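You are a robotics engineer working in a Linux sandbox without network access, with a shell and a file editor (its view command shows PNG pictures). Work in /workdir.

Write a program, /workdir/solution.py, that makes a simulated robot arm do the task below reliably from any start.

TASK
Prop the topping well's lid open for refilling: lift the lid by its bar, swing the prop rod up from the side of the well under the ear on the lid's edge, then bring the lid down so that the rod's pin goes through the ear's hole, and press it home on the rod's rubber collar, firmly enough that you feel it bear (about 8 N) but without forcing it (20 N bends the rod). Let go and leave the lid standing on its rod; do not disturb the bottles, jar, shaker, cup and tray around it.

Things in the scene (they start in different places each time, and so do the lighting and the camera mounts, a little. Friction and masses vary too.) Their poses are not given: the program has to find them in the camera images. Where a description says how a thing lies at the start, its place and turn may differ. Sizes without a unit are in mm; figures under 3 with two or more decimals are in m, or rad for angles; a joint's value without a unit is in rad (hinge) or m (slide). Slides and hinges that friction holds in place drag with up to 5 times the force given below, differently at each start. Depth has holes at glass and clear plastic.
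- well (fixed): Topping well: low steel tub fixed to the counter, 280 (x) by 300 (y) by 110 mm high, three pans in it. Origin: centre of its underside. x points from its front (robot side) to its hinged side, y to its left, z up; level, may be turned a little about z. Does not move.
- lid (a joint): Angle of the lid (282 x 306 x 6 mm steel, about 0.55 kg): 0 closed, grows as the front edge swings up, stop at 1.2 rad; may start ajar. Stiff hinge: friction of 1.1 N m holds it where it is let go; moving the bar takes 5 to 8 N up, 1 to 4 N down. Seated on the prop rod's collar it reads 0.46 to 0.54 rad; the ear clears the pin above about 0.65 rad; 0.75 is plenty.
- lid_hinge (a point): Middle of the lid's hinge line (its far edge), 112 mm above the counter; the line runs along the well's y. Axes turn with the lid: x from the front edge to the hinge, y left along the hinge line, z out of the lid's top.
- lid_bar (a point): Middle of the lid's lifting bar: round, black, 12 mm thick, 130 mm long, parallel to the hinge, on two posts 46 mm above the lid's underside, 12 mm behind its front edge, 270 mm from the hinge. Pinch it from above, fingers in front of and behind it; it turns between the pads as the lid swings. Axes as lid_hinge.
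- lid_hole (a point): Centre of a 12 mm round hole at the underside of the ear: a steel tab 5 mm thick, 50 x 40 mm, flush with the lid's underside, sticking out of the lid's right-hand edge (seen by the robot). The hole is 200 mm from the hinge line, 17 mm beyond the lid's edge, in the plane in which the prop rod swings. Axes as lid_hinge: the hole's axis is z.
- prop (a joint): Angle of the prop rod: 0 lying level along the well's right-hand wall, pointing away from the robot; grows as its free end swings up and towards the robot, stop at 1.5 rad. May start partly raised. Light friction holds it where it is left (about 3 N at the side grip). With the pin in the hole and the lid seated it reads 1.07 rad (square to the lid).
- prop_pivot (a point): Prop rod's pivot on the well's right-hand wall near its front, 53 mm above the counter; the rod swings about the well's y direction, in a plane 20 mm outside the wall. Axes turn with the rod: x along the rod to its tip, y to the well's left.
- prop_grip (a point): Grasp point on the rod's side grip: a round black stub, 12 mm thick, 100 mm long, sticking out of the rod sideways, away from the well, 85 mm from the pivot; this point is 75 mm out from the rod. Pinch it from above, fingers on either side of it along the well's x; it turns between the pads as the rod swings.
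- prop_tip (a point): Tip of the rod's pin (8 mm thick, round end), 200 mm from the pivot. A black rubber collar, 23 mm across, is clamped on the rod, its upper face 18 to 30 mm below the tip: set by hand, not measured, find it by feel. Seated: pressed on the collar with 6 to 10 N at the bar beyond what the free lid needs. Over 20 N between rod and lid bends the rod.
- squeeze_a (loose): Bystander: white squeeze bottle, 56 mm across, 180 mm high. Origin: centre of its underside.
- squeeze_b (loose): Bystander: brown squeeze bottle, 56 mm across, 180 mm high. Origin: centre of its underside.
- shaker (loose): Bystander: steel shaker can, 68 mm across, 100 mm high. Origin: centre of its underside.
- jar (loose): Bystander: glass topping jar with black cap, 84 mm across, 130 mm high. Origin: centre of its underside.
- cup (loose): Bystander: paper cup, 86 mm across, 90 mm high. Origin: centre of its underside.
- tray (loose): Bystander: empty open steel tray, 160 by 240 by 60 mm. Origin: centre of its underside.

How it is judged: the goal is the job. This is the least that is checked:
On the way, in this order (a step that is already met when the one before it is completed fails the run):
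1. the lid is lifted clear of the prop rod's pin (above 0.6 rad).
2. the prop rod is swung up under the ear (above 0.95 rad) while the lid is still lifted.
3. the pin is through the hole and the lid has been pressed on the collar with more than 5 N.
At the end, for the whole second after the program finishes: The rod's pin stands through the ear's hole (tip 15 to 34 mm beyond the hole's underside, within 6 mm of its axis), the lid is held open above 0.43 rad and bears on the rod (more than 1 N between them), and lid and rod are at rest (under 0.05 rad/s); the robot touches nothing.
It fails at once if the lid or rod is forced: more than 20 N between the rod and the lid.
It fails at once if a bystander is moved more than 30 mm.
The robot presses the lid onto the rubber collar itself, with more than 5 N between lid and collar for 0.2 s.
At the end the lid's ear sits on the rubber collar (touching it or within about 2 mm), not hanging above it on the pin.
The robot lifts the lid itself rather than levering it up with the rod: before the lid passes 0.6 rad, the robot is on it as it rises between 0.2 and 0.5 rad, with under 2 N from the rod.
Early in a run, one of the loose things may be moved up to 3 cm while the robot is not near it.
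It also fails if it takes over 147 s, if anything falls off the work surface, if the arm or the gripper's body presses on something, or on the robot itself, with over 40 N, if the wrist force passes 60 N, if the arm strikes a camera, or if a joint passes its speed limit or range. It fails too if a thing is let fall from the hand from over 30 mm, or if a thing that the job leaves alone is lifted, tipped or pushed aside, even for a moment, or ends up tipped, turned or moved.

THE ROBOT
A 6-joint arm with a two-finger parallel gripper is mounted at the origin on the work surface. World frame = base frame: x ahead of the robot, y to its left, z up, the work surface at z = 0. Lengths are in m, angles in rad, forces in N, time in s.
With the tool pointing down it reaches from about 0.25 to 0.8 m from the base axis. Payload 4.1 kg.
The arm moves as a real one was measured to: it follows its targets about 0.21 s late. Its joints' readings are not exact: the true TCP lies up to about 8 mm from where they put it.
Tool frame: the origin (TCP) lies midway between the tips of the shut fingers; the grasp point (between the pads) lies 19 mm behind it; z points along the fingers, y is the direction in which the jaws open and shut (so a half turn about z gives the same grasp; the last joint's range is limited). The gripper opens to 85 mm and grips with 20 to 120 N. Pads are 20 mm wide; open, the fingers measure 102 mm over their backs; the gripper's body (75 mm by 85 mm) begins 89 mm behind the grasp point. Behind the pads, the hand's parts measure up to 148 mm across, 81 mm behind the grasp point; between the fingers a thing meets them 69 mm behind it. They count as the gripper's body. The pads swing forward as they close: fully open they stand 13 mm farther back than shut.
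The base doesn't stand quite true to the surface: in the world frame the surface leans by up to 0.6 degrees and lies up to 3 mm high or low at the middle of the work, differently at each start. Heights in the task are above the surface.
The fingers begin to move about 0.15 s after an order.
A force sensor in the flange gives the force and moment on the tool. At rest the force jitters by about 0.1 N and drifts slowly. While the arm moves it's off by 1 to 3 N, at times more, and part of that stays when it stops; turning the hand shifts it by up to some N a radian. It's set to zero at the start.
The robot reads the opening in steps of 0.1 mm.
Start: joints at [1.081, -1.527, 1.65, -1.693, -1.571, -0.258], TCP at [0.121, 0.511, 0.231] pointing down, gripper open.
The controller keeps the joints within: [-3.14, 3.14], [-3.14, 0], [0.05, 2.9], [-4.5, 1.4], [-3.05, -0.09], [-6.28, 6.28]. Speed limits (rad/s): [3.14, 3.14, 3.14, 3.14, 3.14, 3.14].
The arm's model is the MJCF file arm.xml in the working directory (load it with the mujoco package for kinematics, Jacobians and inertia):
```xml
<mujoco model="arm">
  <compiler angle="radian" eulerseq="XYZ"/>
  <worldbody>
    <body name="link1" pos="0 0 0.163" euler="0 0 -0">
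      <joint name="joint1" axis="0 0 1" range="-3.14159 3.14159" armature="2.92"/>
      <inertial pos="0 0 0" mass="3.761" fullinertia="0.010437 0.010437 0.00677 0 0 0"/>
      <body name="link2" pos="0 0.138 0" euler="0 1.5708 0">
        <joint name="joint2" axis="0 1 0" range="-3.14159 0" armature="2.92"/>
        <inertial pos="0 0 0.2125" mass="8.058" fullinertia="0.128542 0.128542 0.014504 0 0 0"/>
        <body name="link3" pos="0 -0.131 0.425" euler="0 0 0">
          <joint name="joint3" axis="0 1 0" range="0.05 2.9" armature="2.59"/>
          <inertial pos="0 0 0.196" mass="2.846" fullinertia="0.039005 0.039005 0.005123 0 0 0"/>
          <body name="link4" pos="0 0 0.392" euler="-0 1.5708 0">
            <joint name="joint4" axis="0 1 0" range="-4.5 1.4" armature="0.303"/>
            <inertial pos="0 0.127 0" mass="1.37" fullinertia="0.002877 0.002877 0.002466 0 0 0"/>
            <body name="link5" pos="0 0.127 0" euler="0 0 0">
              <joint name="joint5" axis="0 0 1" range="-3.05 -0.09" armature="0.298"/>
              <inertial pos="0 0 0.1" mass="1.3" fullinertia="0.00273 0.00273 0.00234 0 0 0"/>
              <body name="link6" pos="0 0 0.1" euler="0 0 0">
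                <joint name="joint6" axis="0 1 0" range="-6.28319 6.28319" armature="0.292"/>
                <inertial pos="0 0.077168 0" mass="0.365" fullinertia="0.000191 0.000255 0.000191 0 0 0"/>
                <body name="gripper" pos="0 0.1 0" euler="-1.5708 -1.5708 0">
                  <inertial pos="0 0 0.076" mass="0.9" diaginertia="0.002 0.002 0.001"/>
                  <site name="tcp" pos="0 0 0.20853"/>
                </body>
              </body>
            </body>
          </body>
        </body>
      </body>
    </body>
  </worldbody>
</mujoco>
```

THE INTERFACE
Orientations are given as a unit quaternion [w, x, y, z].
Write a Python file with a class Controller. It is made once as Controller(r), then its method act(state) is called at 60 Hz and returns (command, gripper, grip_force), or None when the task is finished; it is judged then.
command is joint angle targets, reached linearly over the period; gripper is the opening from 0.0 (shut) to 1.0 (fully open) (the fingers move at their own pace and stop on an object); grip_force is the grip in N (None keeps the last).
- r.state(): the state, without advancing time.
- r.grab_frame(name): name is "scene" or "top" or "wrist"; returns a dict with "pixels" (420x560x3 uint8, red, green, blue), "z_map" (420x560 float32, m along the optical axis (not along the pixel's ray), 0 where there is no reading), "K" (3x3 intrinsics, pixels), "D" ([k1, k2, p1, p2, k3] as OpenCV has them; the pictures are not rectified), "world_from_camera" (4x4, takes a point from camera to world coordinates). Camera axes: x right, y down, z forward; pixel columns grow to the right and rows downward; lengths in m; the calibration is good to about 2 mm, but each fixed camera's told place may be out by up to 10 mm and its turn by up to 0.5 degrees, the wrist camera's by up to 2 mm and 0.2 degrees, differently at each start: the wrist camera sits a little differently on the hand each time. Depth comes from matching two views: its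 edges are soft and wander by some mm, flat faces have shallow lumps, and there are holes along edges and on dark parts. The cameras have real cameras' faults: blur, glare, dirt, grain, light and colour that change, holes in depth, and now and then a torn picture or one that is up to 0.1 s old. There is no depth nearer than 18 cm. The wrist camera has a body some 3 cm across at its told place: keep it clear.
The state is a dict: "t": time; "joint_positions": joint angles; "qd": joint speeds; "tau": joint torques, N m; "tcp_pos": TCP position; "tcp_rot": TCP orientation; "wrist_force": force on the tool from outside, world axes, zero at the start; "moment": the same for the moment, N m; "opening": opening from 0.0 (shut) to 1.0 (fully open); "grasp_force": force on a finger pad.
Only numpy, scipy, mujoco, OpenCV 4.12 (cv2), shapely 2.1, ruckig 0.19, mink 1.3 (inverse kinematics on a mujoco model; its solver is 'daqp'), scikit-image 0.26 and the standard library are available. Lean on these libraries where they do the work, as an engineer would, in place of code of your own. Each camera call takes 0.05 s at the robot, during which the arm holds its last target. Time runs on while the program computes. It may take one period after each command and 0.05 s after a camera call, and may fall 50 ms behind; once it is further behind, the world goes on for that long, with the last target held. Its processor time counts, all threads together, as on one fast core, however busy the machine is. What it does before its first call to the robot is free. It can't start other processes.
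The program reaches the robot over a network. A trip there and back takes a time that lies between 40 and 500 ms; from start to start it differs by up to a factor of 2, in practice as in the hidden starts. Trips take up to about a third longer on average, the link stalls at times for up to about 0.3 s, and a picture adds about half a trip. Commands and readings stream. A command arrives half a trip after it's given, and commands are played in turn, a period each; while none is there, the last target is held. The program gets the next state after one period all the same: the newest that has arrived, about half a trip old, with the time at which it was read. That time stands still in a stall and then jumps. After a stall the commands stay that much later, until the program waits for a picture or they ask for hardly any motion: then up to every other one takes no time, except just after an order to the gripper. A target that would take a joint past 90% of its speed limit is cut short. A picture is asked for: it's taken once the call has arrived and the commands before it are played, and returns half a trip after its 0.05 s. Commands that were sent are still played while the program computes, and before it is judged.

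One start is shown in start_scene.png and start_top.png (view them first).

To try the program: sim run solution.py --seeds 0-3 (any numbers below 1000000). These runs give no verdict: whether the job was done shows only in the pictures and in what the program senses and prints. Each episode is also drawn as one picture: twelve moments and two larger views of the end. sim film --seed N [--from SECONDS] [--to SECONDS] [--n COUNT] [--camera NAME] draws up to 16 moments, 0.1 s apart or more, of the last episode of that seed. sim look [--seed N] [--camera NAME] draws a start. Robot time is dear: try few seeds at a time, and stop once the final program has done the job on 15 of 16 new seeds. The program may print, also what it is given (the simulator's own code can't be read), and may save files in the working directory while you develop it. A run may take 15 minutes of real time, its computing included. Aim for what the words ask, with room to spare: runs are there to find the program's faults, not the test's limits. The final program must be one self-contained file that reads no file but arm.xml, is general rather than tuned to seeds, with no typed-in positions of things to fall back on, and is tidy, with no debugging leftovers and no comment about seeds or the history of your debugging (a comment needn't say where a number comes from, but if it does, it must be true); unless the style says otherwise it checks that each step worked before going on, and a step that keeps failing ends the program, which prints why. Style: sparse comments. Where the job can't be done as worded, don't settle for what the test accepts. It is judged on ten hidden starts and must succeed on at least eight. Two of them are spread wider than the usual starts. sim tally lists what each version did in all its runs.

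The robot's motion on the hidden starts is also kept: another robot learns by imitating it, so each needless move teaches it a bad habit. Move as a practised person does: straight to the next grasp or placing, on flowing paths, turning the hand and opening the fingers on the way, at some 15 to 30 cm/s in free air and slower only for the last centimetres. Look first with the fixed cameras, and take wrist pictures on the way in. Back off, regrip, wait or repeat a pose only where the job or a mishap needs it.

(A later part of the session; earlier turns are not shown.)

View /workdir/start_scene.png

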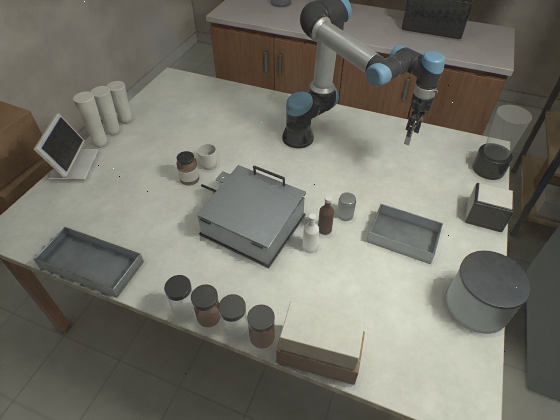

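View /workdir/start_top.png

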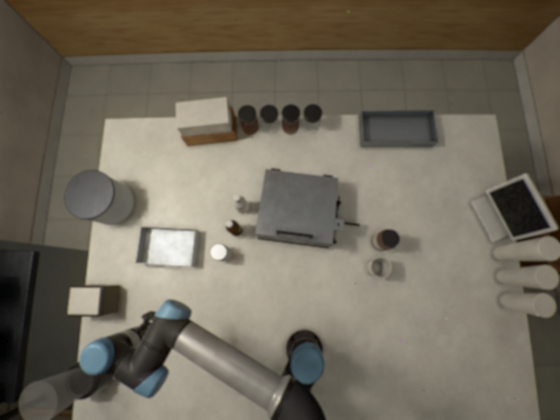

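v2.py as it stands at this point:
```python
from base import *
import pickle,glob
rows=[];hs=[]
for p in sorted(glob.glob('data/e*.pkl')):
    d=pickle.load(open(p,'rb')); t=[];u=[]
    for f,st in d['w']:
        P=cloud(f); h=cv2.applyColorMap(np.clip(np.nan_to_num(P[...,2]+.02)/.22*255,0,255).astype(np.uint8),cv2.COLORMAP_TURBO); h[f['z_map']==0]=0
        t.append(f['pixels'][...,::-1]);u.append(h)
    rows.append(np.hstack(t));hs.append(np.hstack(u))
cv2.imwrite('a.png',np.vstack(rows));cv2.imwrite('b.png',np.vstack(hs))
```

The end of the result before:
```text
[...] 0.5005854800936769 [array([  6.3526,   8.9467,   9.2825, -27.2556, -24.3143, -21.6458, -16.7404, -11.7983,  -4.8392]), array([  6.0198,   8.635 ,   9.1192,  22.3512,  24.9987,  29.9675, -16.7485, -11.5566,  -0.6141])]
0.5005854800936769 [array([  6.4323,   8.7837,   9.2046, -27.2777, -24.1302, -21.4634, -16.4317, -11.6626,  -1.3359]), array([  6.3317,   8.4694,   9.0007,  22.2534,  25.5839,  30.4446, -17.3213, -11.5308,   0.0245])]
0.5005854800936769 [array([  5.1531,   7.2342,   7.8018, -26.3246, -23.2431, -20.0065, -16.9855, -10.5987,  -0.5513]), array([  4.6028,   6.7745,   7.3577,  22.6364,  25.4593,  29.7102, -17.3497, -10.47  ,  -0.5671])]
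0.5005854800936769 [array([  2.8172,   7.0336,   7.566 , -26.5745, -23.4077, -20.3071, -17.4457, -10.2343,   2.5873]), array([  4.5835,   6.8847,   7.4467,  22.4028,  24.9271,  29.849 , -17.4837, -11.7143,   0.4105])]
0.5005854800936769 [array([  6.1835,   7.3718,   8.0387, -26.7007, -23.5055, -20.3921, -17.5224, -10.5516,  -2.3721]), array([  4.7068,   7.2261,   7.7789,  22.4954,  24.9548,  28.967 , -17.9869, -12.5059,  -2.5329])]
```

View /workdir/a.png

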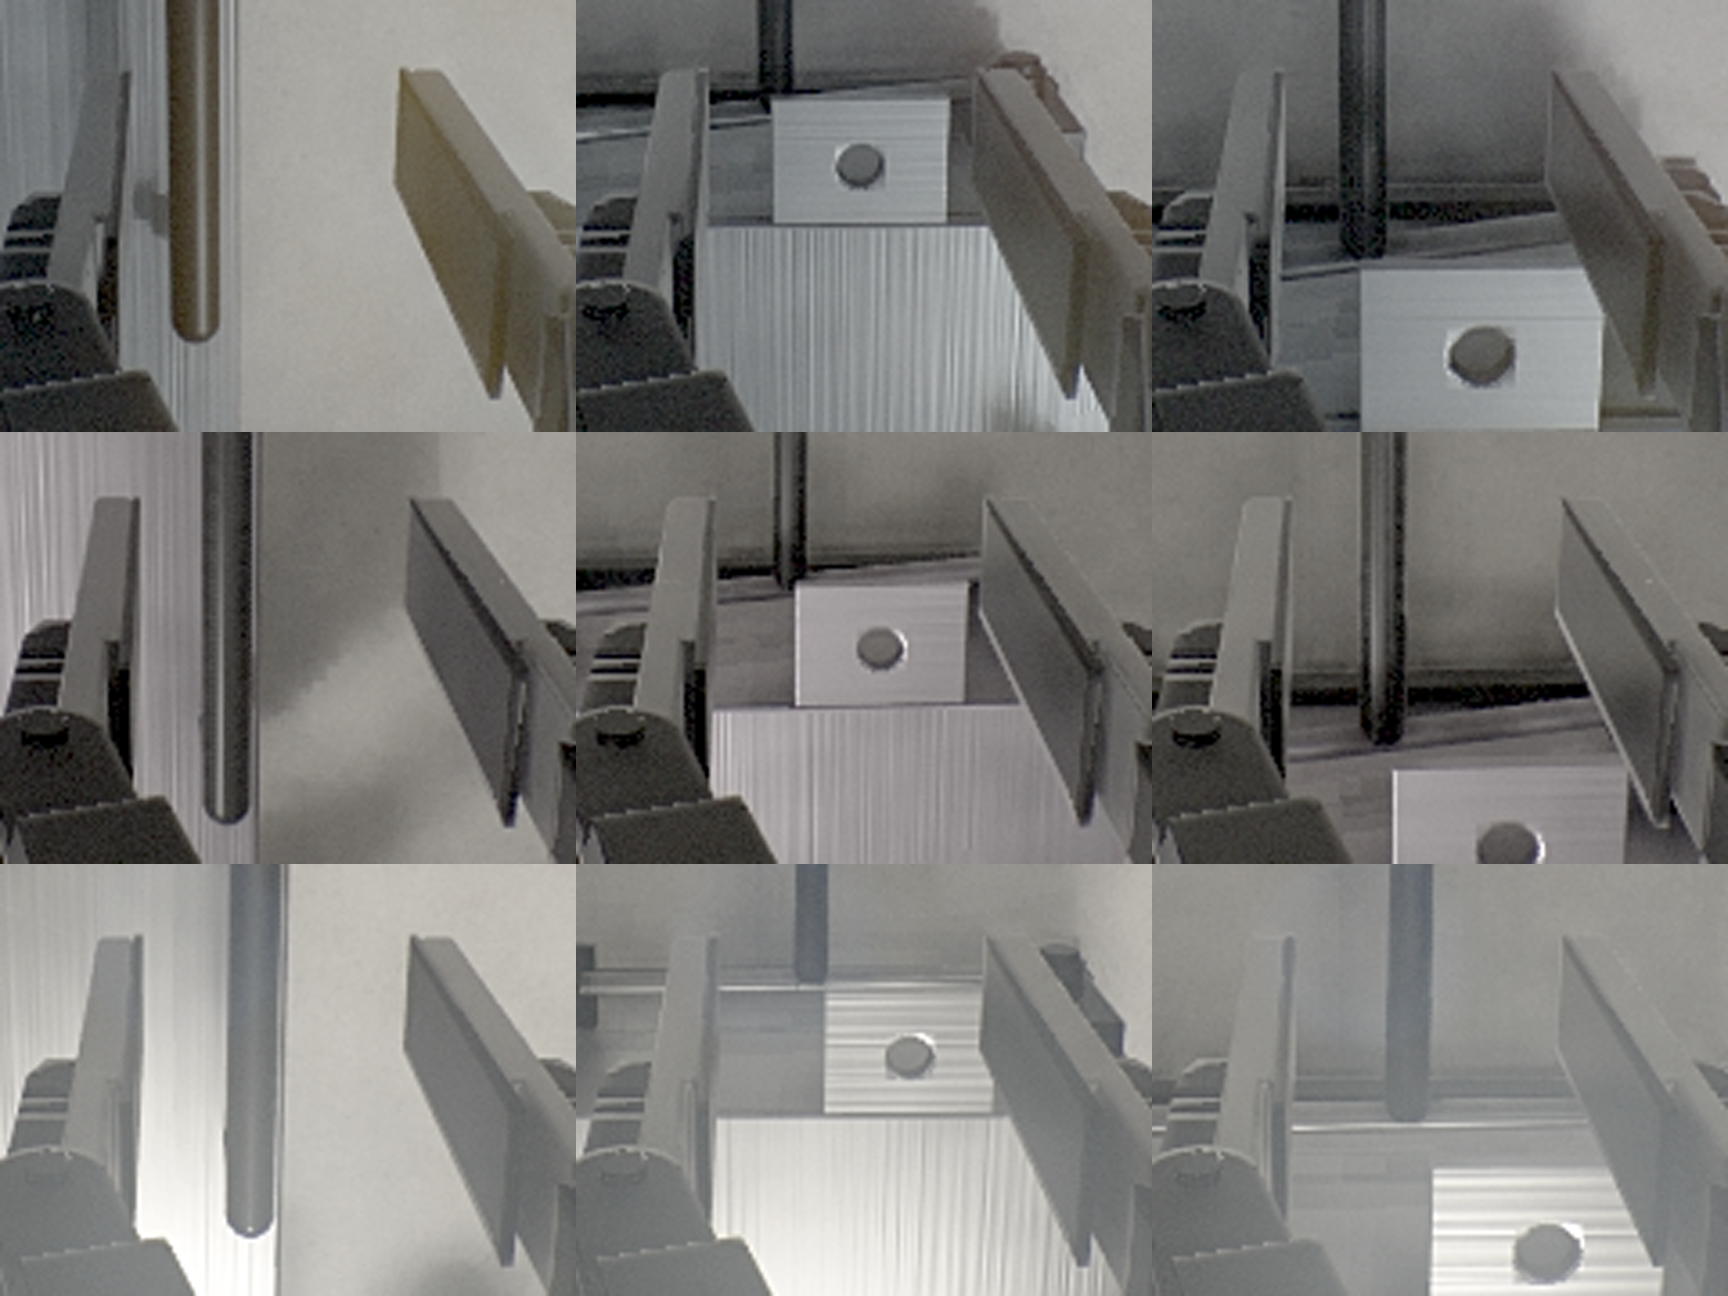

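```bash
cd /workdir; cat > solution.py <<'E'
"""Prop the topping well's lid open on its rod."""
import cv2
import mink
import mujoco
import numpy as np
import ruckig
from scipy.interpolate import BSpline
from scipy.ndimage import gaussian_filter1d, map_coordinates
from scipy.optimize import least_squares
from scipy.spatial.transform import Rotation

cv2.setNumThreads(1)

DT = 1 / 60
EX, EY, EZ = np.eye(3)

# Well frame: origin on the counter under the middle of the hinge, x away from the robot.
HINGE = np.array([0, 0, 0.112])
PIVOT = np.array([-0.260, -0.170, 0.053])
LID_LENGTH, LID_WIDTH, LID_THICKNESS = 0.282, 0.306, 0.006
BAR = np.array([-0.270, 0, 0.046])
STUB_ARM = 0.085
GRIP_RADIUS = 0.006

LID_OPEN = 0.76
ROD_UP = 1.066

PAD_DEPTH = 0.019
BAR_GRASP_Y = -0.025
STUB_GRASP_Y = -0.075
OPENING = 0.45

X, Y, Z, YAW, ROLL, PITCH, LID, ROD = range(8)


class Failure(Exception):
    pass


def unit(v):
    return v / np.linalg.norm(v, axis=-1, keepdims=True)


def about_y(angle):
    c, s = np.cos(angle), np.sin(angle)
    return np.array([[c, 0, s], [0, 1, 0], [-s, 0, c]])


class Well:
    """Pose and joint angles of the well, as the arm's own readings see them."""

    def __init__(self, params):
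        self.params = np.array(params, float)
        self.origin = self.params[:3]
        self.rot = Rotation.from_euler("zxy", self.params[YAW:LID]).as_matrix()
        self.lid, self.rod = self.params[LID:]

    def replace(self, index, value):
        params = self.params.copy()
        params[index] = value
        return Well(params)

    def shifted(self, offset):
        return self.replace([X, Y, Z], self.world(offset))

    def world(self, points):
        return points @ self.rot.T + self.origin

    def local(self, points):
        return (points - self.origin) @ self.rot

    def in_lid(self, points):
        return (self.local(points) - HINGE) @ about_y(self.lid)

    def in_rod(self, points):
        return (self.local(points) - PIVOT) @ about_y(-self.rod)

    def bar(self, angle=None, y=BAR_GRASP_Y):
        return self.world(HINGE + about_y(self.lid if angle is None else angle) @ BAR + y * EY)

    def stub(self, angle=None, y=STUB_GRASP_Y):
        return self.world(PIVOT + about_y(-(self.rod if angle is None else angle)) @ (STUB_ARM * EX) + y * EY)


class View:
    def __init__(self, frame):
        self.K, self.D = frame["K"], frame["D"]
        pose = frame["world_from_camera"]
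        self.rot, self.eye = pose[:3, :3], pose[:3, 3]
        self.gray = frame["pixels"].astype(np.float32).mean(axis=2)
        self.depth = frame["z_map"]

    def cloud(self, step):
        """World points on a pixel grid, NaN where there is no depth."""
        z = self.depth[::step, ::step]
        v, u = np.indices(z.shape, dtype=np.float32) * step
        rays = cv2.undistortPoints(np.dstack([u, v]).reshape(-1, 1, 2), self.K, self.D).reshape(*z.shape, 2)
        points = np.dstack([rays * z[..., None], z]) @ self.rot.T + self.eye
        points[z <= 0] = np.nan
        return points

    def points(self, step=2):
        points = self.cloud(step).reshape(-1, 3)
        return points[np.isfinite(points[:, 0])]

    def brightness(self, points):
        in_camera = (points.reshape(-1, 3) - self.eye) @ self.rot
        uv = cv2.projectPoints(in_camera, np.zeros(3), np.zeros(3), self.K, self.D)[0][:, 0]
        return map_coordinates(self.gray, uv.T[::-1], order=1, cval=np.nan).reshape(points.shape[:-1])

    def sight_rod(self, start, end, stations, search):
        """Rays through the axis of a black 12 mm rod that lies within `search` of start-end."""
        pitch = 0.0001
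        half, reach = round(GRIP_RADIUS / pitch), round(search / pitch)
        offsets = pitch * np.arange(-half - reach - 20, half + reach + 21)
        across = unit(np.cross(end - start, start - self.eye))
        rays = []
        for spine in np.linspace(start, end, stations * 8).reshape(stations, 8, 3):
            profile = self.brightness(spine[:, None] + offsets[:, None] * across).mean(axis=0)
            if not np.isfinite(profile).all():
                continue
            slope = gaussian_filter1d(np.sqrt(profile), 6, order=1)
            fall, rise = np.maximum(-slope[:-2 * half], 0), np.maximum(slope[2 * half:], 0)
            best = 20 + np.argmax((fall * rise)[20:-20])
            near = np.arange(best - 10, best + 11)
            if min(fall[near].max(), rise[near].max()) < 0.01:
                continue
            middle = (near[np.argmax(fall[near])] + near[np.argmax(rise[near])]) / 2 + half
            rays.append(spine.mean(axis=0) + (offsets[0] + middle * pitch) * across - self.eye)
        return unit(np.reshape(rays, (-1, 3)))

    def miss(self, rays, point, axis):
        """Signed distances between rays and a line."""
        return unit(np.cross(rays, axis)) @ (point - self.eye)


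def fit_plane(points, gates):
    """Coefficients of z = a x + b y + c, and the inliers."""
    basis = np.c_[points[:, :2], np.ones(len(points))]
    keep = np.ones(len(points), bool)
    for gate in gates:
        plane = np.linalg.lstsq(basis[keep], points[keep, 2], rcond=None)[0]
        keep = np.abs(basis @ plane - points[:, 2]) < gate
    return plane, keep


def inside(points, low, high):
    return ((points > low) & (points < high)).all(axis=1)


def sample(points, what, least, most=300):
    if len(points) < least:
        raise Failure(f"cannot see the {what}")
    return points[np.linspace(0, len(points) - 1, min(len(points), most)).astype(int)]


def adjust(well, free, residuals):
    """Fit the free parameters; the residuals are in units of their noise."""
    def cost(values):
        return np.concatenate(residuals(well.replace(free, values)) + [(values - well.params[free]) / 0.05])
    fit = least_squares(cost, well.params[free], loss="soft_l1", x_scale="jac", max_nfev=10, ftol=1e-4)
    return well.replace(free, fit.x)


def find_well(view):
    """Rough pose from a fixed camera: the raised flat patch that has the lid's size."""
    cloud = view.cloud(1)
    in_reach = (np.hypot(cloud[..., 0], cloud[..., 1]) < 1.0) & (cloud[..., 0] > 0.15)
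    table, _ = fit_plane(sample(cloud[in_reach & (np.abs(cloud[..., 2]) < 0.035)], "counter", 2000, 2000),
                         (0.015, 0.008, 0.006))
    cloud[..., 2] -= cloud[..., :2] @ table[:2] + table[2]
    mask = (in_reach & (cloud[..., 2] > 0.085) & (cloud[..., 2] < 0.33)).astype(np.uint8)
    mask = cv2.morphologyEx(mask, cv2.MORPH_CLOSE, np.ones((2, 2)))
    mask = cv2.morphologyEx(mask, cv2.MORPH_OPEN, cv2.getStructuringElement(cv2.MORPH_ELLIPSE, (19, 19)))
    count, labels = cv2.connectedComponents(mask)
    best, found = 0.07, None
    for label in range(1, count):
        patch = cloud[(labels == label) & in_reach]
        plane, keep = fit_plane(patch, (0.02, 0.01, 0.007))
        if keep.sum() < 500:
            continue
        centre, (length, width), yaw = cv2.minAreaRect(patch[keep, :2].astype(np.float32))
        yaw = np.radians(yaw)
        if yaw > np.pi / 4:
            yaw, length, width = yaw - np.pi / 2, width, length
        ahead = np.array([np.cos(yaw), np.sin(yaw)])
        lid = max(np.arctan(-plane[:2] @ ahead), 0)
        span = LID_LENGTH * np.cos(lid)
        error = abs(length - span) + abs(width - LID_WIDTH)
        if error < best:
            best, found = error, Well([*(centre + ahead * span / 2), 0, yaw, 0, 0, lid, 0])
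    if found is None:
        raise Failure("cannot see the well")
    return found


def settle_on_counter(points, well):
    local = well.local(points)
    clear = (local[:, 0] < -0.31) | (local[:, 1] < -0.2)
    low = sample(points[clear & (np.abs(local[:, 2]) < 0.025)], "counter", 1000, 2000)
    plane, _ = fit_plane(low, (0.008, 0.004, 0.002, 0.002))
    return well.replace([Z, ROLL, PITCH], [plane @ [*well.origin[:2], 1], plane[1], -plane[0]])


def locate_lid(view, well):
    """Refine the well's pose and the lid's angle from a wrist picture above the bar."""
    points = view.points()
    well = settle_on_counter(points, well)
    for gate in (0.025, 0.004):
        top = sample(points[inside(well.in_lid(points), (-0.25, -0.12, LID_THICKNESS - gate),
                                   (-0.03, 0.12, LID_THICKNESS + gate))], "lid", 500)
        reach = np.array([gate + 0.008, 0.055, 0.014])
        bar = sample(points[inside(well.in_lid(points), BAR - reach, BAR + reach)], "lid's bar", 20, 100)
        rays = view.sight_rod(well.bar(y=-0.055), well.bar(y=0.055), 10, 0.004) if gate < 0.01 else np.empty((0, 3))
        well = adjust(well, [X, YAW, LID], lambda w: [
            (w.in_lid(top)[:, 2] - LID_THICKNESS) / 0.002,
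            ((w.in_lid(bar) - BAR) @ about_y(w.lid)[0]) / 0.005,
            view.miss(rays, w.bar(), w.rot[:, 1]) / 0.0002])
        in_lid = well.in_lid(points)
        rim = in_lid[inside(in_lid, (-0.275, -0.19, LID_THICKNESS - 0.004), (-0.235, -0.11, LID_THICKNESS + 0.004))]
        if len(rim) > 50:
            well = well.shifted(EY * (np.percentile(rim[:, 1], 1) + LID_WIDTH / 2))
    if len(rays) < 4:
        raise Failure("cannot see the lid's bar")
    return well


def stub_points(points, well):
    """Points on the side grip, wherever it is on its arc, and the rod angle that they show."""
    local = well.local(points) - PIVOT
    angle = np.arctan2(local[:, 2] - 0.8 * GRIP_RADIUS, local[:, 0])
    radius = np.hypot(local[:, 2] - 0.8 * GRIP_RADIUS, local[:, 0])
    on_arc = inside(np.c_[radius, local[:, 1], angle], (STUB_ARM - 0.013, -0.105, -0.15), (STUB_ARM + 0.013, -0.03, 1.6))
    on_arc &= (points - view_tcp) @ EZ < 0 if False else True
    return sample(points[on_arc], "rod's side grip", 10), angle[on_arc]


def locate_stub(view, well):
    """Refine the well's pose and the rod's angle from a wrist picture above the side grip."""
    points = view.points()
    well = settle_on_counter(points, well)
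    # The fingertips show in the depth too.
    points = points[(points - view.eye) @ view.rot[:, 2] > 0.207]
    local = well.local(points) - PIVOT - 0.8 * GRIP_RADIUS * EZ
    polar = np.c_[np.hypot(local[:, 0], local[:, 2]), local[:, 1], np.arctan2(local[:, 2], local[:, 0])]
    on_arc = inside(polar, (STUB_ARM - 0.014, -0.105, -0.15), (STUB_ARM + 0.014, -0.03, 1.6))
    stub = sample(points[on_arc], "rod's side grip", 15, 150)
    well = well.replace(ROD, np.median(polar[on_arc, 2]))
    well = well.shifted(EX * np.median((stub - well.stub()) @ well.rot[:, 0]))
    rays = view.sight_rod(well.stub(y=-0.094), well.stub(y=-0.040), 6, 0.004)
    if len(rays) < 3:
        raise Failure("cannot see the rod's side grip")
    return adjust(well, [X, Y, ROD][::2], lambda w: [
        (np.hypot(*(w.in_rod(stub) - STUB_ARM * EX).T[::2]) - GRIP_RADIUS) / 0.002,
        view.miss(rays, w.stub(), w.rot[:, 1]) / 0.0002])


def sight_rod_angle(view, well, near, far, stations):
    """The rod's angle from where its side grip shows between two distances from the rod."""
    rays = view.sight_rod(well.stub(y=-far), well.stub(y=-near), stations, 0.006)
    if len(rays) < 2:
        raise Failure("cannot see the rod's side grip")
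    return adjust(well, [ROD], lambda w: [view.miss(rays, w.stub(), w.rot[:, 1]) / 0.0002]).rod


def timing(length, speed, acceleration=0.6, jerk=4.0):
    """Distances covered at each period of a jerk-limited move from rest to rest."""
    spec = ruckig.InputParameter(1)
    spec.target_position = [max(length, 1e-6)]
    spec.max_velocity, spec.max_acceleration, spec.max_jerk = [speed], [acceleration], [jerk]
    move = ruckig.Trajectory(1)
    ruckig.Ruckig(1).calculate(spec, move)
    return np.array([move.at_time(min(t, move.duration))[0][0] for t in np.arange(DT, move.duration + DT, DT)])


class Controller:
    def __init__(self, r):
        model = mujoco.MjModel.from_xml_path("arm.xml")
        self.arm = mink.Configuration(model)
        self.task = mink.FrameTask("tcp", "site", position_cost=1.0, orientation_cost=1.0)
        self.r = r
        self.state = r.state()
        self.arm.update(self.state["joint_positions"])
        self.hand = Rotation.from_quat(self.state["tcp_rot"], scalar_first=True)
        self.point = self.felt_point()
        self.opening, self.grip = 1.0, 40.0
        self.steps = self.run()

    def act(self, state):
        self.state = state
        try:
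            return next(self.steps, None)
        except Failure as why:
            print(f"Stopped: {why}")
            return None

    def felt_point(self):
        hand = Rotation.from_quat(self.state["tcp_rot"], scalar_first=True)
        return self.state["tcp_pos"] - PAD_DEPTH * hand.apply(EZ)

    def command(self, point):
        """Joint targets that put the grasp point at `point`."""
        self.point = point
        tcp = point + PAD_DEPTH * self.hand.apply(EZ)
        self.task.set_target(mink.SE3(np.r_[self.hand.as_quat(scalar_first=True), tcp]))
        for _ in range(2):
            self.arm.integrate_inplace(mink.solve_ik(self.arm, [self.task], 1.0, "daqp", 1e-8), 1.0)
        return self.arm.q, self.opening, self.grip

    def hold(self, seconds):
        for _ in range(round(seconds / DT)):
            yield self.command(self.point)

    def travel(self, waypoints, well, speed=0.28):
        """Move along a curve shaped by the waypoints, turning the hand square to the well."""
        control = np.array([self.point, *waypoints])
        degree = min(2, len(control) - 1)
        knots = np.r_[np.zeros(degree), np.linspace(0, 1, len(control) - degree + 1), np.ones(degree)]
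        curve, grid = BSpline(knots, control, degree), np.linspace(0, 1, 400)
        along = np.r_[0, np.cumsum(np.linalg.norm(np.diff(curve(grid), axis=0), axis=1))]
        # The camera rides on the robot's right, clear of the lid.
        goal = Rotation.from_matrix(well.rot @ np.c_[-EY, -EX, -EZ])
        start, turn = self.hand, (goal * self.hand.inv()).as_rotvec()
        if np.linalg.norm(turn) > 2 and turn[2] > 0:
            turn *= 1 - 2 * np.pi / np.linalg.norm(turn)
        for s in timing(along[-1], speed):
            self.hand = Rotation.from_rotvec(turn * s / max(along[-1], 1e-6)) * start
            yield self.command(curve(np.interp(s, along, grid)))

    def look(self):
        yield from self.hold(0.3)
        return View(self.r.grab_frame("wrist"))

    def arc(self, place, start, end, radius, speed):
        for s in timing(abs(end - start) * radius, speed, 0.3, 2.0):
            yield self.command(place(start + np.sign(end - start) * s / radius))

    def mark(self, name):
        pass

    def run(self):
        well = find_well(View(self.r.grab_frame("top")))
        self.opening = OPENING
        over = well.bar() + 0.10 * EZ
        yield from self.travel([(self.point + over) / 2 + 0.06 * EZ, over], well)
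        well = locate_lid((yield from self.look()), well)
        print('lid', well.params.round(4))
        yield from self.travel([well.bar() + 0.05 * EZ, well.bar()], well, 0.15)
        self.mark('close'); self.opening, self.grip = 0, 50
        yield from self.hold(1.5)
        self.mark('lift')
        yield from self.arc(well.bar, well.lid, LID_OPEN, 0.274, 0.08)
        yield from self.hold(0.8)
        self.r.grab_frame("wrist")
        self.mark('open'); self.opening = OPENING
        yield from self.hold(1.0)
        well = well.replace(LID, LID_OPEN); w1 = well
        over = well.stub(ROD_UP) + 0.03 * EZ
        high = self.point[2] + 0.06
        self.mark('go')
        yield from self.travel([np.r_[self.point[:2], high], np.r_[self.point[:2], high] - 0.06*well.rot[:,1], np.r_[over[:2], high]- 0.02*well.rot[:,1], over + 0.12 * EZ - 0.01*well.rot[:,1], over], well)
        well = locate_stub((yield from self.look()), well)
        print('stub', well.params.round(4))
        yield from self.travel([well.stub() + 0.05 * EZ, well.stub()], well, 0.15)
        self.mark('close'); self.opening, self.grip = 0, 30
        yield from self.hold(1.5)
        self.mark('swing')
        yield from self.arc(well.stub, well.rod, ROD_UP, 0.085, 0.05)
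        yield from self.hold(0.5)
        view = yield from self.look()
        well = well.replace(ROD, ROD_UP)
        a = sight_rod_angle(view, well, 0.088, 0.098, 2)
        print('held', a)
        self.mark('trim')
        yield from self.arc(well.stub, ROD_UP, 2*ROD_UP - a, 0.085, 0.05)
        yield from self.hold(0.5)
        view = yield from self.look()
        print('held', sight_rod_angle(view, well, 0.088, 0.098, 2))
        self.mark('open'); self.opening = OPENING
        yield from self.hold(1.0)
        view = yield from self.look()
        print('free', sight_rod_angle(view, well, 0.088, 0.098, 2))
        self.mark('go')
        well = w1.replace(ROD, ROD_UP)
        over = well.bar() + 0.06 * EZ
        yield from self.travel([self.point + 0.15 * EZ - 0.01*well.rot[:,1], np.r_[self.point[:2], over[2]+0.01]- 0.02*well.rot[:,1], over -0.06*well.rot[:,1]+0.01*EZ, over], well)
        view = yield from self.look()
        try:
            w4 = locate_lid(view, well)
            print('lid', w4.params.round(4), sight_rod_angle(view, w4, 0.03, 0.07, 4))
        except Failure as e: print(e)
        yield from self.travel([well.bar()], well, 0.15)
        self.mark('close'); self.opening, self.grip = 0, 50
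        yield from self.hold(1.5)
        self.mark('lower')
        yield from self.arc(well.bar, well.lid, 0.65, 0.274, 0.03)
        yield from self.look()
        self.mark('creep')
        a = 0.65; F = []
        while a > 0.43:
            a -= DT * (0.006 if a > 0.575 else 0.002) / 0.274
            t = unit(well.bar(a + 0.001) - well.bar(a)); F.append(self.state['wrist_force'] @ t)
            if len(F) > 80 and np.mean(F[-4:]) - np.median(F[60:]) > 6: break
            yield self.command(well.bar(a))
        self.mark('stop'); print('stop', a)
        yield from self.hold(2)
        self.mark('open'); self.opening = OPENING
        yield from self.hold(1.0)
        yield from self.travel([self.point + 0.07 * EZ], well, 0.15)
        yield from self.look()
E
cat > dev_tail.py <<'E'

import pickle as _pk, os as _os, time as _tm
class _R:
    def __init__(s,r,log): s.r=r; s.log=log
    def state(s): return s.r.state()
    def grab_frame(s,n):
        f=s.r.grab_frame(n); s.log['frames'].append((n,len(s.log['st']),f,s.r.state())); return f
_C=Controller
class Controller(_C):
    def __init__(s,r):
        s.log={'frames':[],'st':[],'cmd':[],'marks':[]}
        super().__init__(_R(r,s.log))
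    def act(s,st):
        c=super().act(st)
        g=s.steps; names=[]; w=None
        while g is not None and getattr(g,'gi_frame',None) is not None:
            names.append(g.gi_code.co_name); w=g.gi_frame.f_locals.get('well',w); g=g.gi_yieldfrom
        w=w or getattr(s,'well',None)
        s.log['st'].append(st); s.log['cmd'].append((s.point.copy(),s.opening,'/'.join(names[1:]),None if w is None else w.params))
        if c is None:
            o=s.log['cmd'][0][3]
            n='data/r_%s_%s.pkl'%(TAG,'none' if o is None else '%d_%d'%(o[0]*1000,o[1]*1000)); print(n); _pk.dump(s.log,open(n,'wb'))
        return c
E
cat > dev.sh <<'E'
#!/bin/bash
(cat solution.py; echo "TAG='$1'"; cat dev_tail.py) > dev.py; sim run dev.py --seeds $2
E
chmod +x dev.sh
python - <<'E'
from solution import *
import pickle,glob,time
np.set_printoptions(precision=4,suppress=True,linewidth=150)
for p in sorted(glob.glob('data/e*.pkl')):
    d=pickle.load(open(p,'rb')); w=find_well(View(d['top'])); print(w.params)
    t=time.time();w=locate_lid(View(d['w'][0][0]),w); print(w.params,time.time()-t)
    for k in (1,2):
        t=time.time();print(locate_stub(View(d['w'][k][0]),w).params,time.time()-t)
E
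```

```text
[0.6832 0.2294 0.     0.2216 0.     0.     0.0178 0.    ]
[ 0.6921  0.23    0.0061  0.2361 -0.0005 -0.0032  0.0163  0.    ] 0.04084634780883789
[ 0.6877  0.2292  0.0035  0.2361 -0.0043 -0.0024  0.0163  0.2376] 0.023003339767456055
[ 0.6876  0.2292  0.0035  0.2361 -0.004  -0.0022  0.0163  0.2393] 0.02242875099182129
[0.7116 0.013  0.     0.0407 0.     0.     0.0085 0.    ]
[ 0.7151  0.0287  0.0081  0.0527 -0.0013 -0.0208  0.0035  0.    ] 0.03519630432128906
[ 0.7106  0.0285  0.0058  0.0527 -0.0033 -0.0194  0.0035  0.1714] 0.022253751754760742
[ 0.7104  0.0286  0.0056  0.0527 -0.0033 -0.0196  0.0035  0.1726] 0.022486448287963867
[ 0.7107 -0.0848  0.     -0.1965  0.      0.      0.0109  0.    ]
[ 0.7084 -0.0769  0.0059 -0.1958  0.0016 -0.0095  0.0097  0.    ] 0.03737998008728027
[ 0.7047 -0.0763  0.0035 -0.1958 -0.0009 -0.0073  0.0097  0.0186] 0.0211944580078125
[ 0.7047 -0.0764  0.0031 -0.1958 -0.0013 -0.0073  0.0097  0.0219] 0.022357940673828125
```

```bash
cd /workdir; cat > v5.py <<'E'
from solution import *
import pickle,glob,time
rows=[]
for p in sorted(glob.glob('data/e*.pkl')):
    d=pickle.load(open(p,'rb')); w=find_well(View(d['top'])); v=View(d['w'][0][0]); w=locate_lid(v,w)
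    s=.00025
    def rect(fn,xs,ys,marks):
        Xg,Yg=np.meshgrid(np.arange(*xs,s),np.arange(*ys,s)); g=np.nan_to_num(v.brightness(fn(Xg,Yg))); g=cv2.cvtColor((255*(g/g.max())**.7).astype(np.uint8),cv2.COLOR_GRAY2BGR)
        for m in marks: cv2.line(g,(round((m-xs[0])/s),0),(round((m-xs[0])/s),999),(0,0,255))
        for m in (-.17,-.153): cv2.line(g,(0,round((m-ys[0])/s)),(1999,round((m-ys[0])/s)),(0,255,0))
        return g
    rows.append(rect(lambda a,b:w.world(HINGE+np.dstack([a,b,a*0+.0055])@about_y(w.lid).T),(-.3,.02),(-.195,-.145),(-.282,-.206,-.194,0)))
    rows.append(rect(lambda a,b:w.world(np.dstack([a,b,a*0+.053])),(-.3,.02),(-.195,-.145),(-.26,-.06)))
cv2.imwrite('a.png',np.vstack(rows))
E
python v5.py
```

View /workdir/a.png

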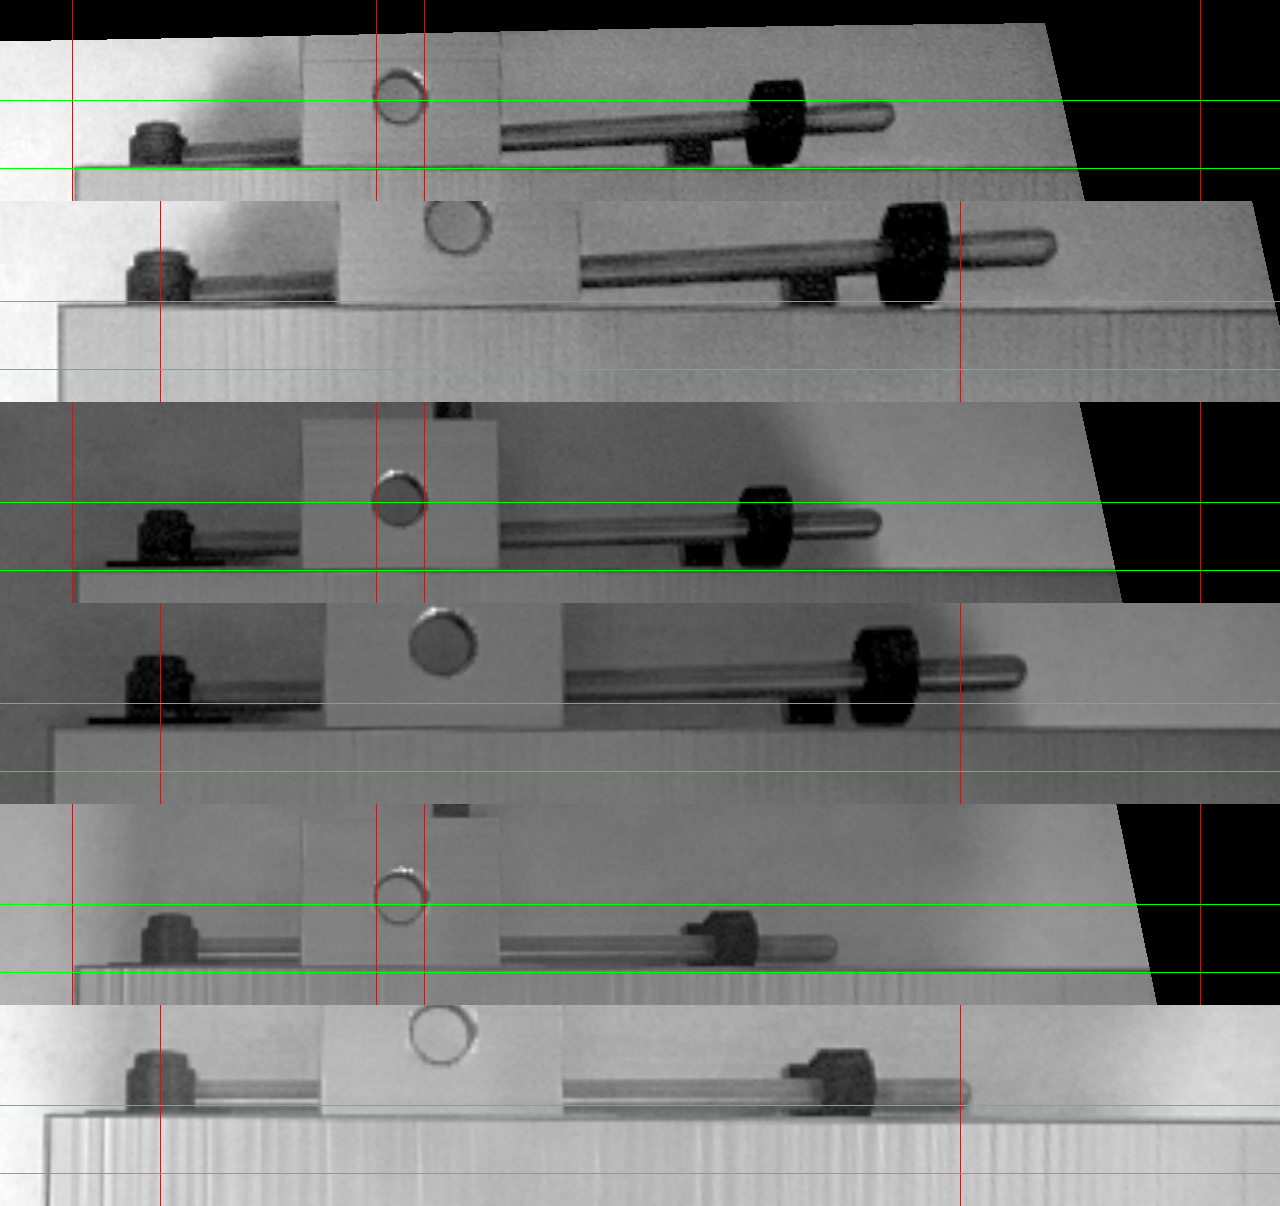

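```bash
cd /workdir; cat > v6.py <<'E'
from solution import *
import pickle,glob,time
rows=[]
for p in sorted(glob.glob('data/e*.pkl')):
    d=pickle.load(open(p,'rb')); w=find_well(View(d['top'])); v=View(d['w'][0][0]); w=locate_lid(v,w)
    v=View(d['w'][1][0]); w=locate_stub(v,w)
    s=.00025
    def rect(fn,xs,ys,marks):
        Xg,Yg=np.meshgrid(np.arange(*xs,s),np.arange(*ys,s)); g=np.nan_to_num(v.brightness(fn(Xg,Yg))); g=cv2.cvtColor((255*(g/g.max())**.7).astype(np.uint8),cv2.COLOR_GRAY2BGR)
        for m in marks: cv2.line(g,(round((m-xs[0])/s),0),(round((m-xs[0])/s),999),(0,0,255))
        for m in (-.17,-.153,-.27): cv2.line(g,(0,round((m-ys[0])/s)),(1999,round((m-ys[0])/s)),(0,255,0))
        return g
    z=w.local(w.stub())
    rows.append(np.hstack([rect(lambda a,b:w.world(HINGE+np.dstack([a,b,a*0+.0055])@about_y(w.lid).T),(-.3,.02),(-.225,-.145),(-.282,-.206,-.194,0)),rect(lambda a,b:w.world(np.dstack([a,b,a*0+z[2]])),(-.21,-.14),(-.28,-.2),(z[0]-.006,z[0]+.006))]))
cv2.imwrite('a.png',np.vstack(rows))
E
python v6.py
```

View /workdir/a.png

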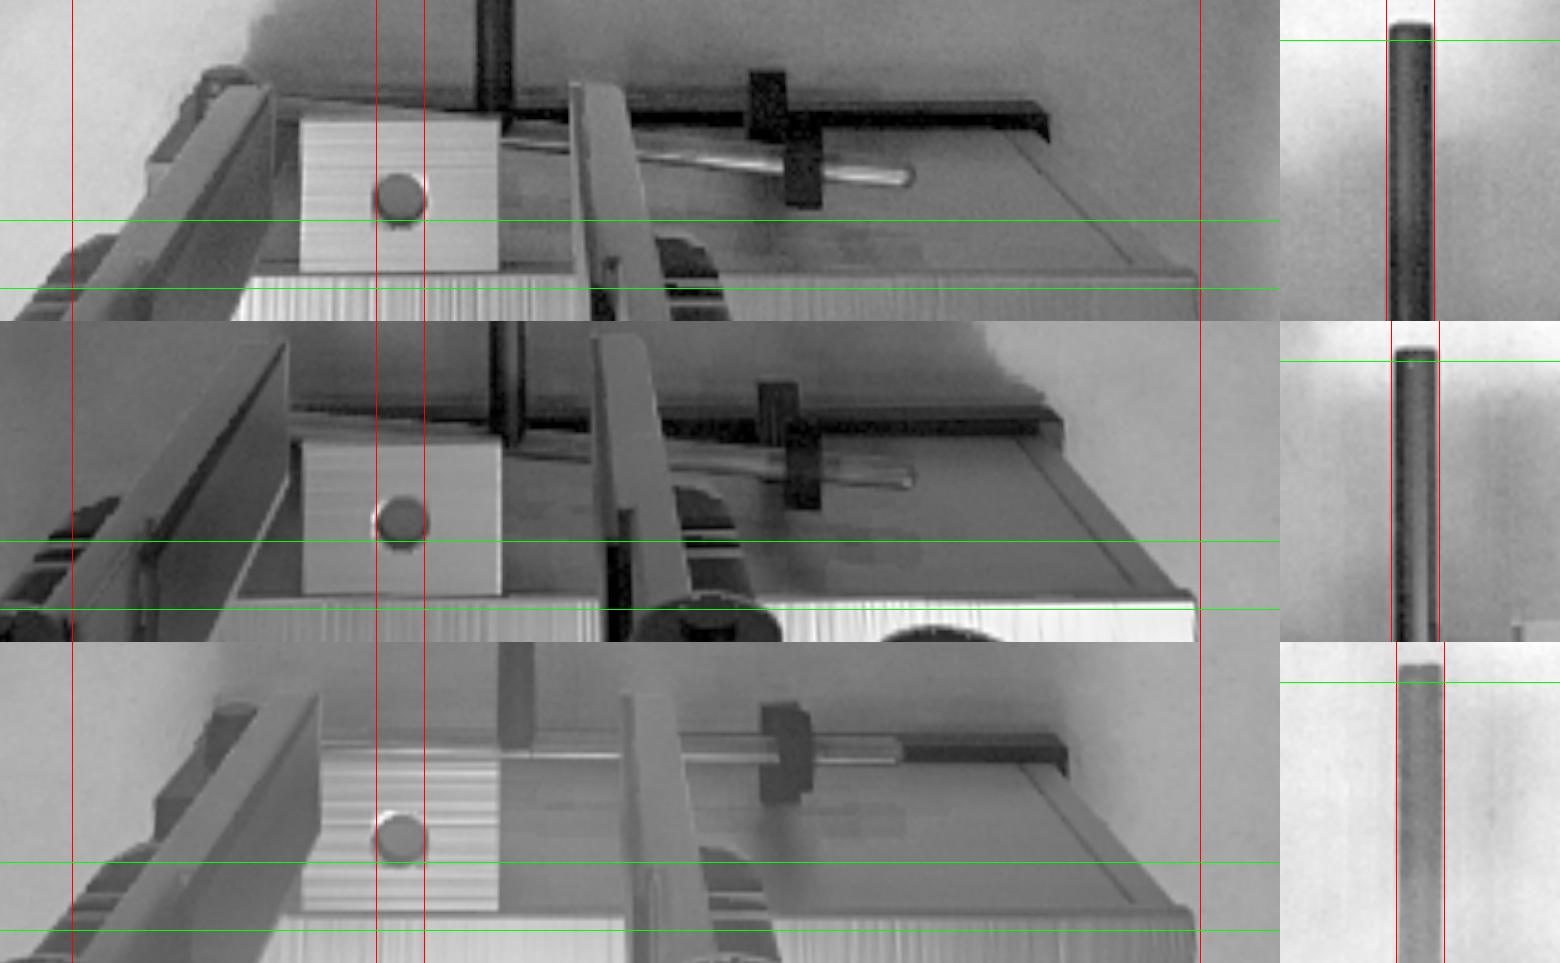

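```bash
cd /workdir; python - <<'E'
s=open('solution.py').read()
a=s.index('def stub_points'); b=s.index('def locate_stub')
s=s[:a]+s[b:]
s=s.replace('''    rays = view.sight_rod(well.stub(y=-0.094)''','''    out = np.arange(-0.115, -0.085, 0.0002)
    strip = np.array([[well.stub(y=y)] for y in out]) + np.outer([-0.003, 0, 0.003], well.rot[:, 0])
    end = out[np.argmin(gaussian_filter1d(np.nan_to_num(view.brightness(strip)).mean(axis=1), 5, order=1))]
    well = well.shifted(EY * (end + 0.100))
    rays = view.sight_rod(well.stub(y=-0.094)''').replace('[X, Y, ROD][::2]','[X, ROD]')
open('solution.py','w').write(s)
E
./dev.sh a 2-3
cat > plot.py <<'E'
import sys,pickle,numpy as np,cv2
from solution import Well,Rotation
def load(p):
    d=pickle.load(open(p,'rb')); S=d['st']
    d['t']=np.array([s['t'] for s in S]); R=Rotation.from_quat([s['tcp_rot'] for s in S],scalar_first=True)
    d['P']=np.array([s['tcp_pos'] for s in S])-.019*R.apply([0,0,1]); d['F']=np.array([s['wrist_force'] for s in S]); d['C']=np.array([c[0] for c in d['cmd']])
    d['o']=np.array([s['opening'] for s in S]); d['g']=np.array([s['grasp_force'] for s in S]); d['w']=Well(d['cmd'][-2][3]); return d
def panel(t,ys,lo,hi,step,W=1800,H=300,name=''):
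    im=np.full((H,W,3),255,np.uint8); X=lambda t_:((t_-t[0])/(t[-1]-t[0])*(W-1)); Yf=lambda y:(H-1-(y-lo)/(hi-lo)*(H-1))
    for v in np.arange(lo,hi,step): cv2.line(im,(0,int(Yf(v))),(W,int(Yf(v))),(215,)*3); cv2.putText(im,'%g'%round(v,3),(0,int(Yf(v))),0,.4,(0,0,0))
    for v in np.arange(np.ceil(t[0]),t[-1]): cv2.line(im,(int(X(v)),0),(int(X(v)),H),(215,)*3); cv2.putText(im,'%d'%v,(int(X(v)),10),0,.4,(0,0,0))
    for y,c in zip(ys,[(0,0,220),(0,150,0),(220,0,0),(0,0,0),(200,0,200),(0,160,200)]): cv2.polylines(im,[np.c_[X(t),Yf(y)].astype(np.int32)],False,c,1,cv2.LINE_AA)
    cv2.putText(im,name,(50,30),0,.5,(0,0,0)); return im
if __name__=='__main__':
    ims=[]
    for p in sys.argv[1:]:
        d=load(p); w=d['w']; L=w.local(d['P'])
        ims+=[panel(d['t'],(d['F']@w.rot).T,-30,30,5,H=400,name=p),panel(d['t'],[-L[:,0],-L[:,1],L[:,2],d['o']*.4,d['g']/200],0,.42,.05,H=200)]
    cv2.imwrite('a.png',np.vstack(ims))
E
python plot.py data/r_a*
```

View /workdir/a.png

```text
seed 2: ran (55.73 s, 0.16 s of it while the program computed)
  peaks (forces smoothed over 0.04 s; joint_speed as a share of its limit): {'wrist_N': 35.85, 'joint_speed': 0.26}
  printed:
    lid [ 0.7071 -0.0803  0.0057 -0.2074  0.0013 -0.0093  0.0101  0.    ]
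    stub [ 0.7063 -0.0825  0.0031 -0.2074 -0.0017 -0.0066  0.76    0.0221]
    held 1.0194531901419577
    held 1.064711638241106
    free 1.0552810127638321
    lid [ 0.7079 -0.0796  0.0054 -0.1957  0.0015 -0.0102  0.7394  1.066 ] 1.0522165845056488
    stop 0.4844282238442445
    data/r_a_710_-84.pkl
seed 3: ran (52.9 s, 0.16 s of it while the program computed)
  peaks (forces smoothed over 0.04 s; joint_speed as a share of its limit): {'wrist_N': 33.2, 'joint_speed': 0.25}
  printed:
    lid [ 7.151e-01  2.890e-02  8.300e-03  5.290e-02 -5.000e-04 -2.120e-02
      2.900e-03  0.000e+00]
    stub [ 0.7107  0.0261  0.0056  0.0529 -0.0038 -0.0191  0.76    0.1745]
    held 1.0224535036666418
    held 1.0637469850946975
    free 1.0559401387831935
    lid [ 7.157e-01  2.690e-02  7.600e-03  5.190e-02 -6.000e-04 -2.170e-02
      7.439e-01  1.066e+00] 1.044329386661841
    stop 0.49330900243305187
    data/r_a_711_13.pkl
seed 2 drawn, picture: /workdir/pics/film_11_2.png
seed 3 drawn, picture: /workdir/pics/film_11_3.png
2 run
```

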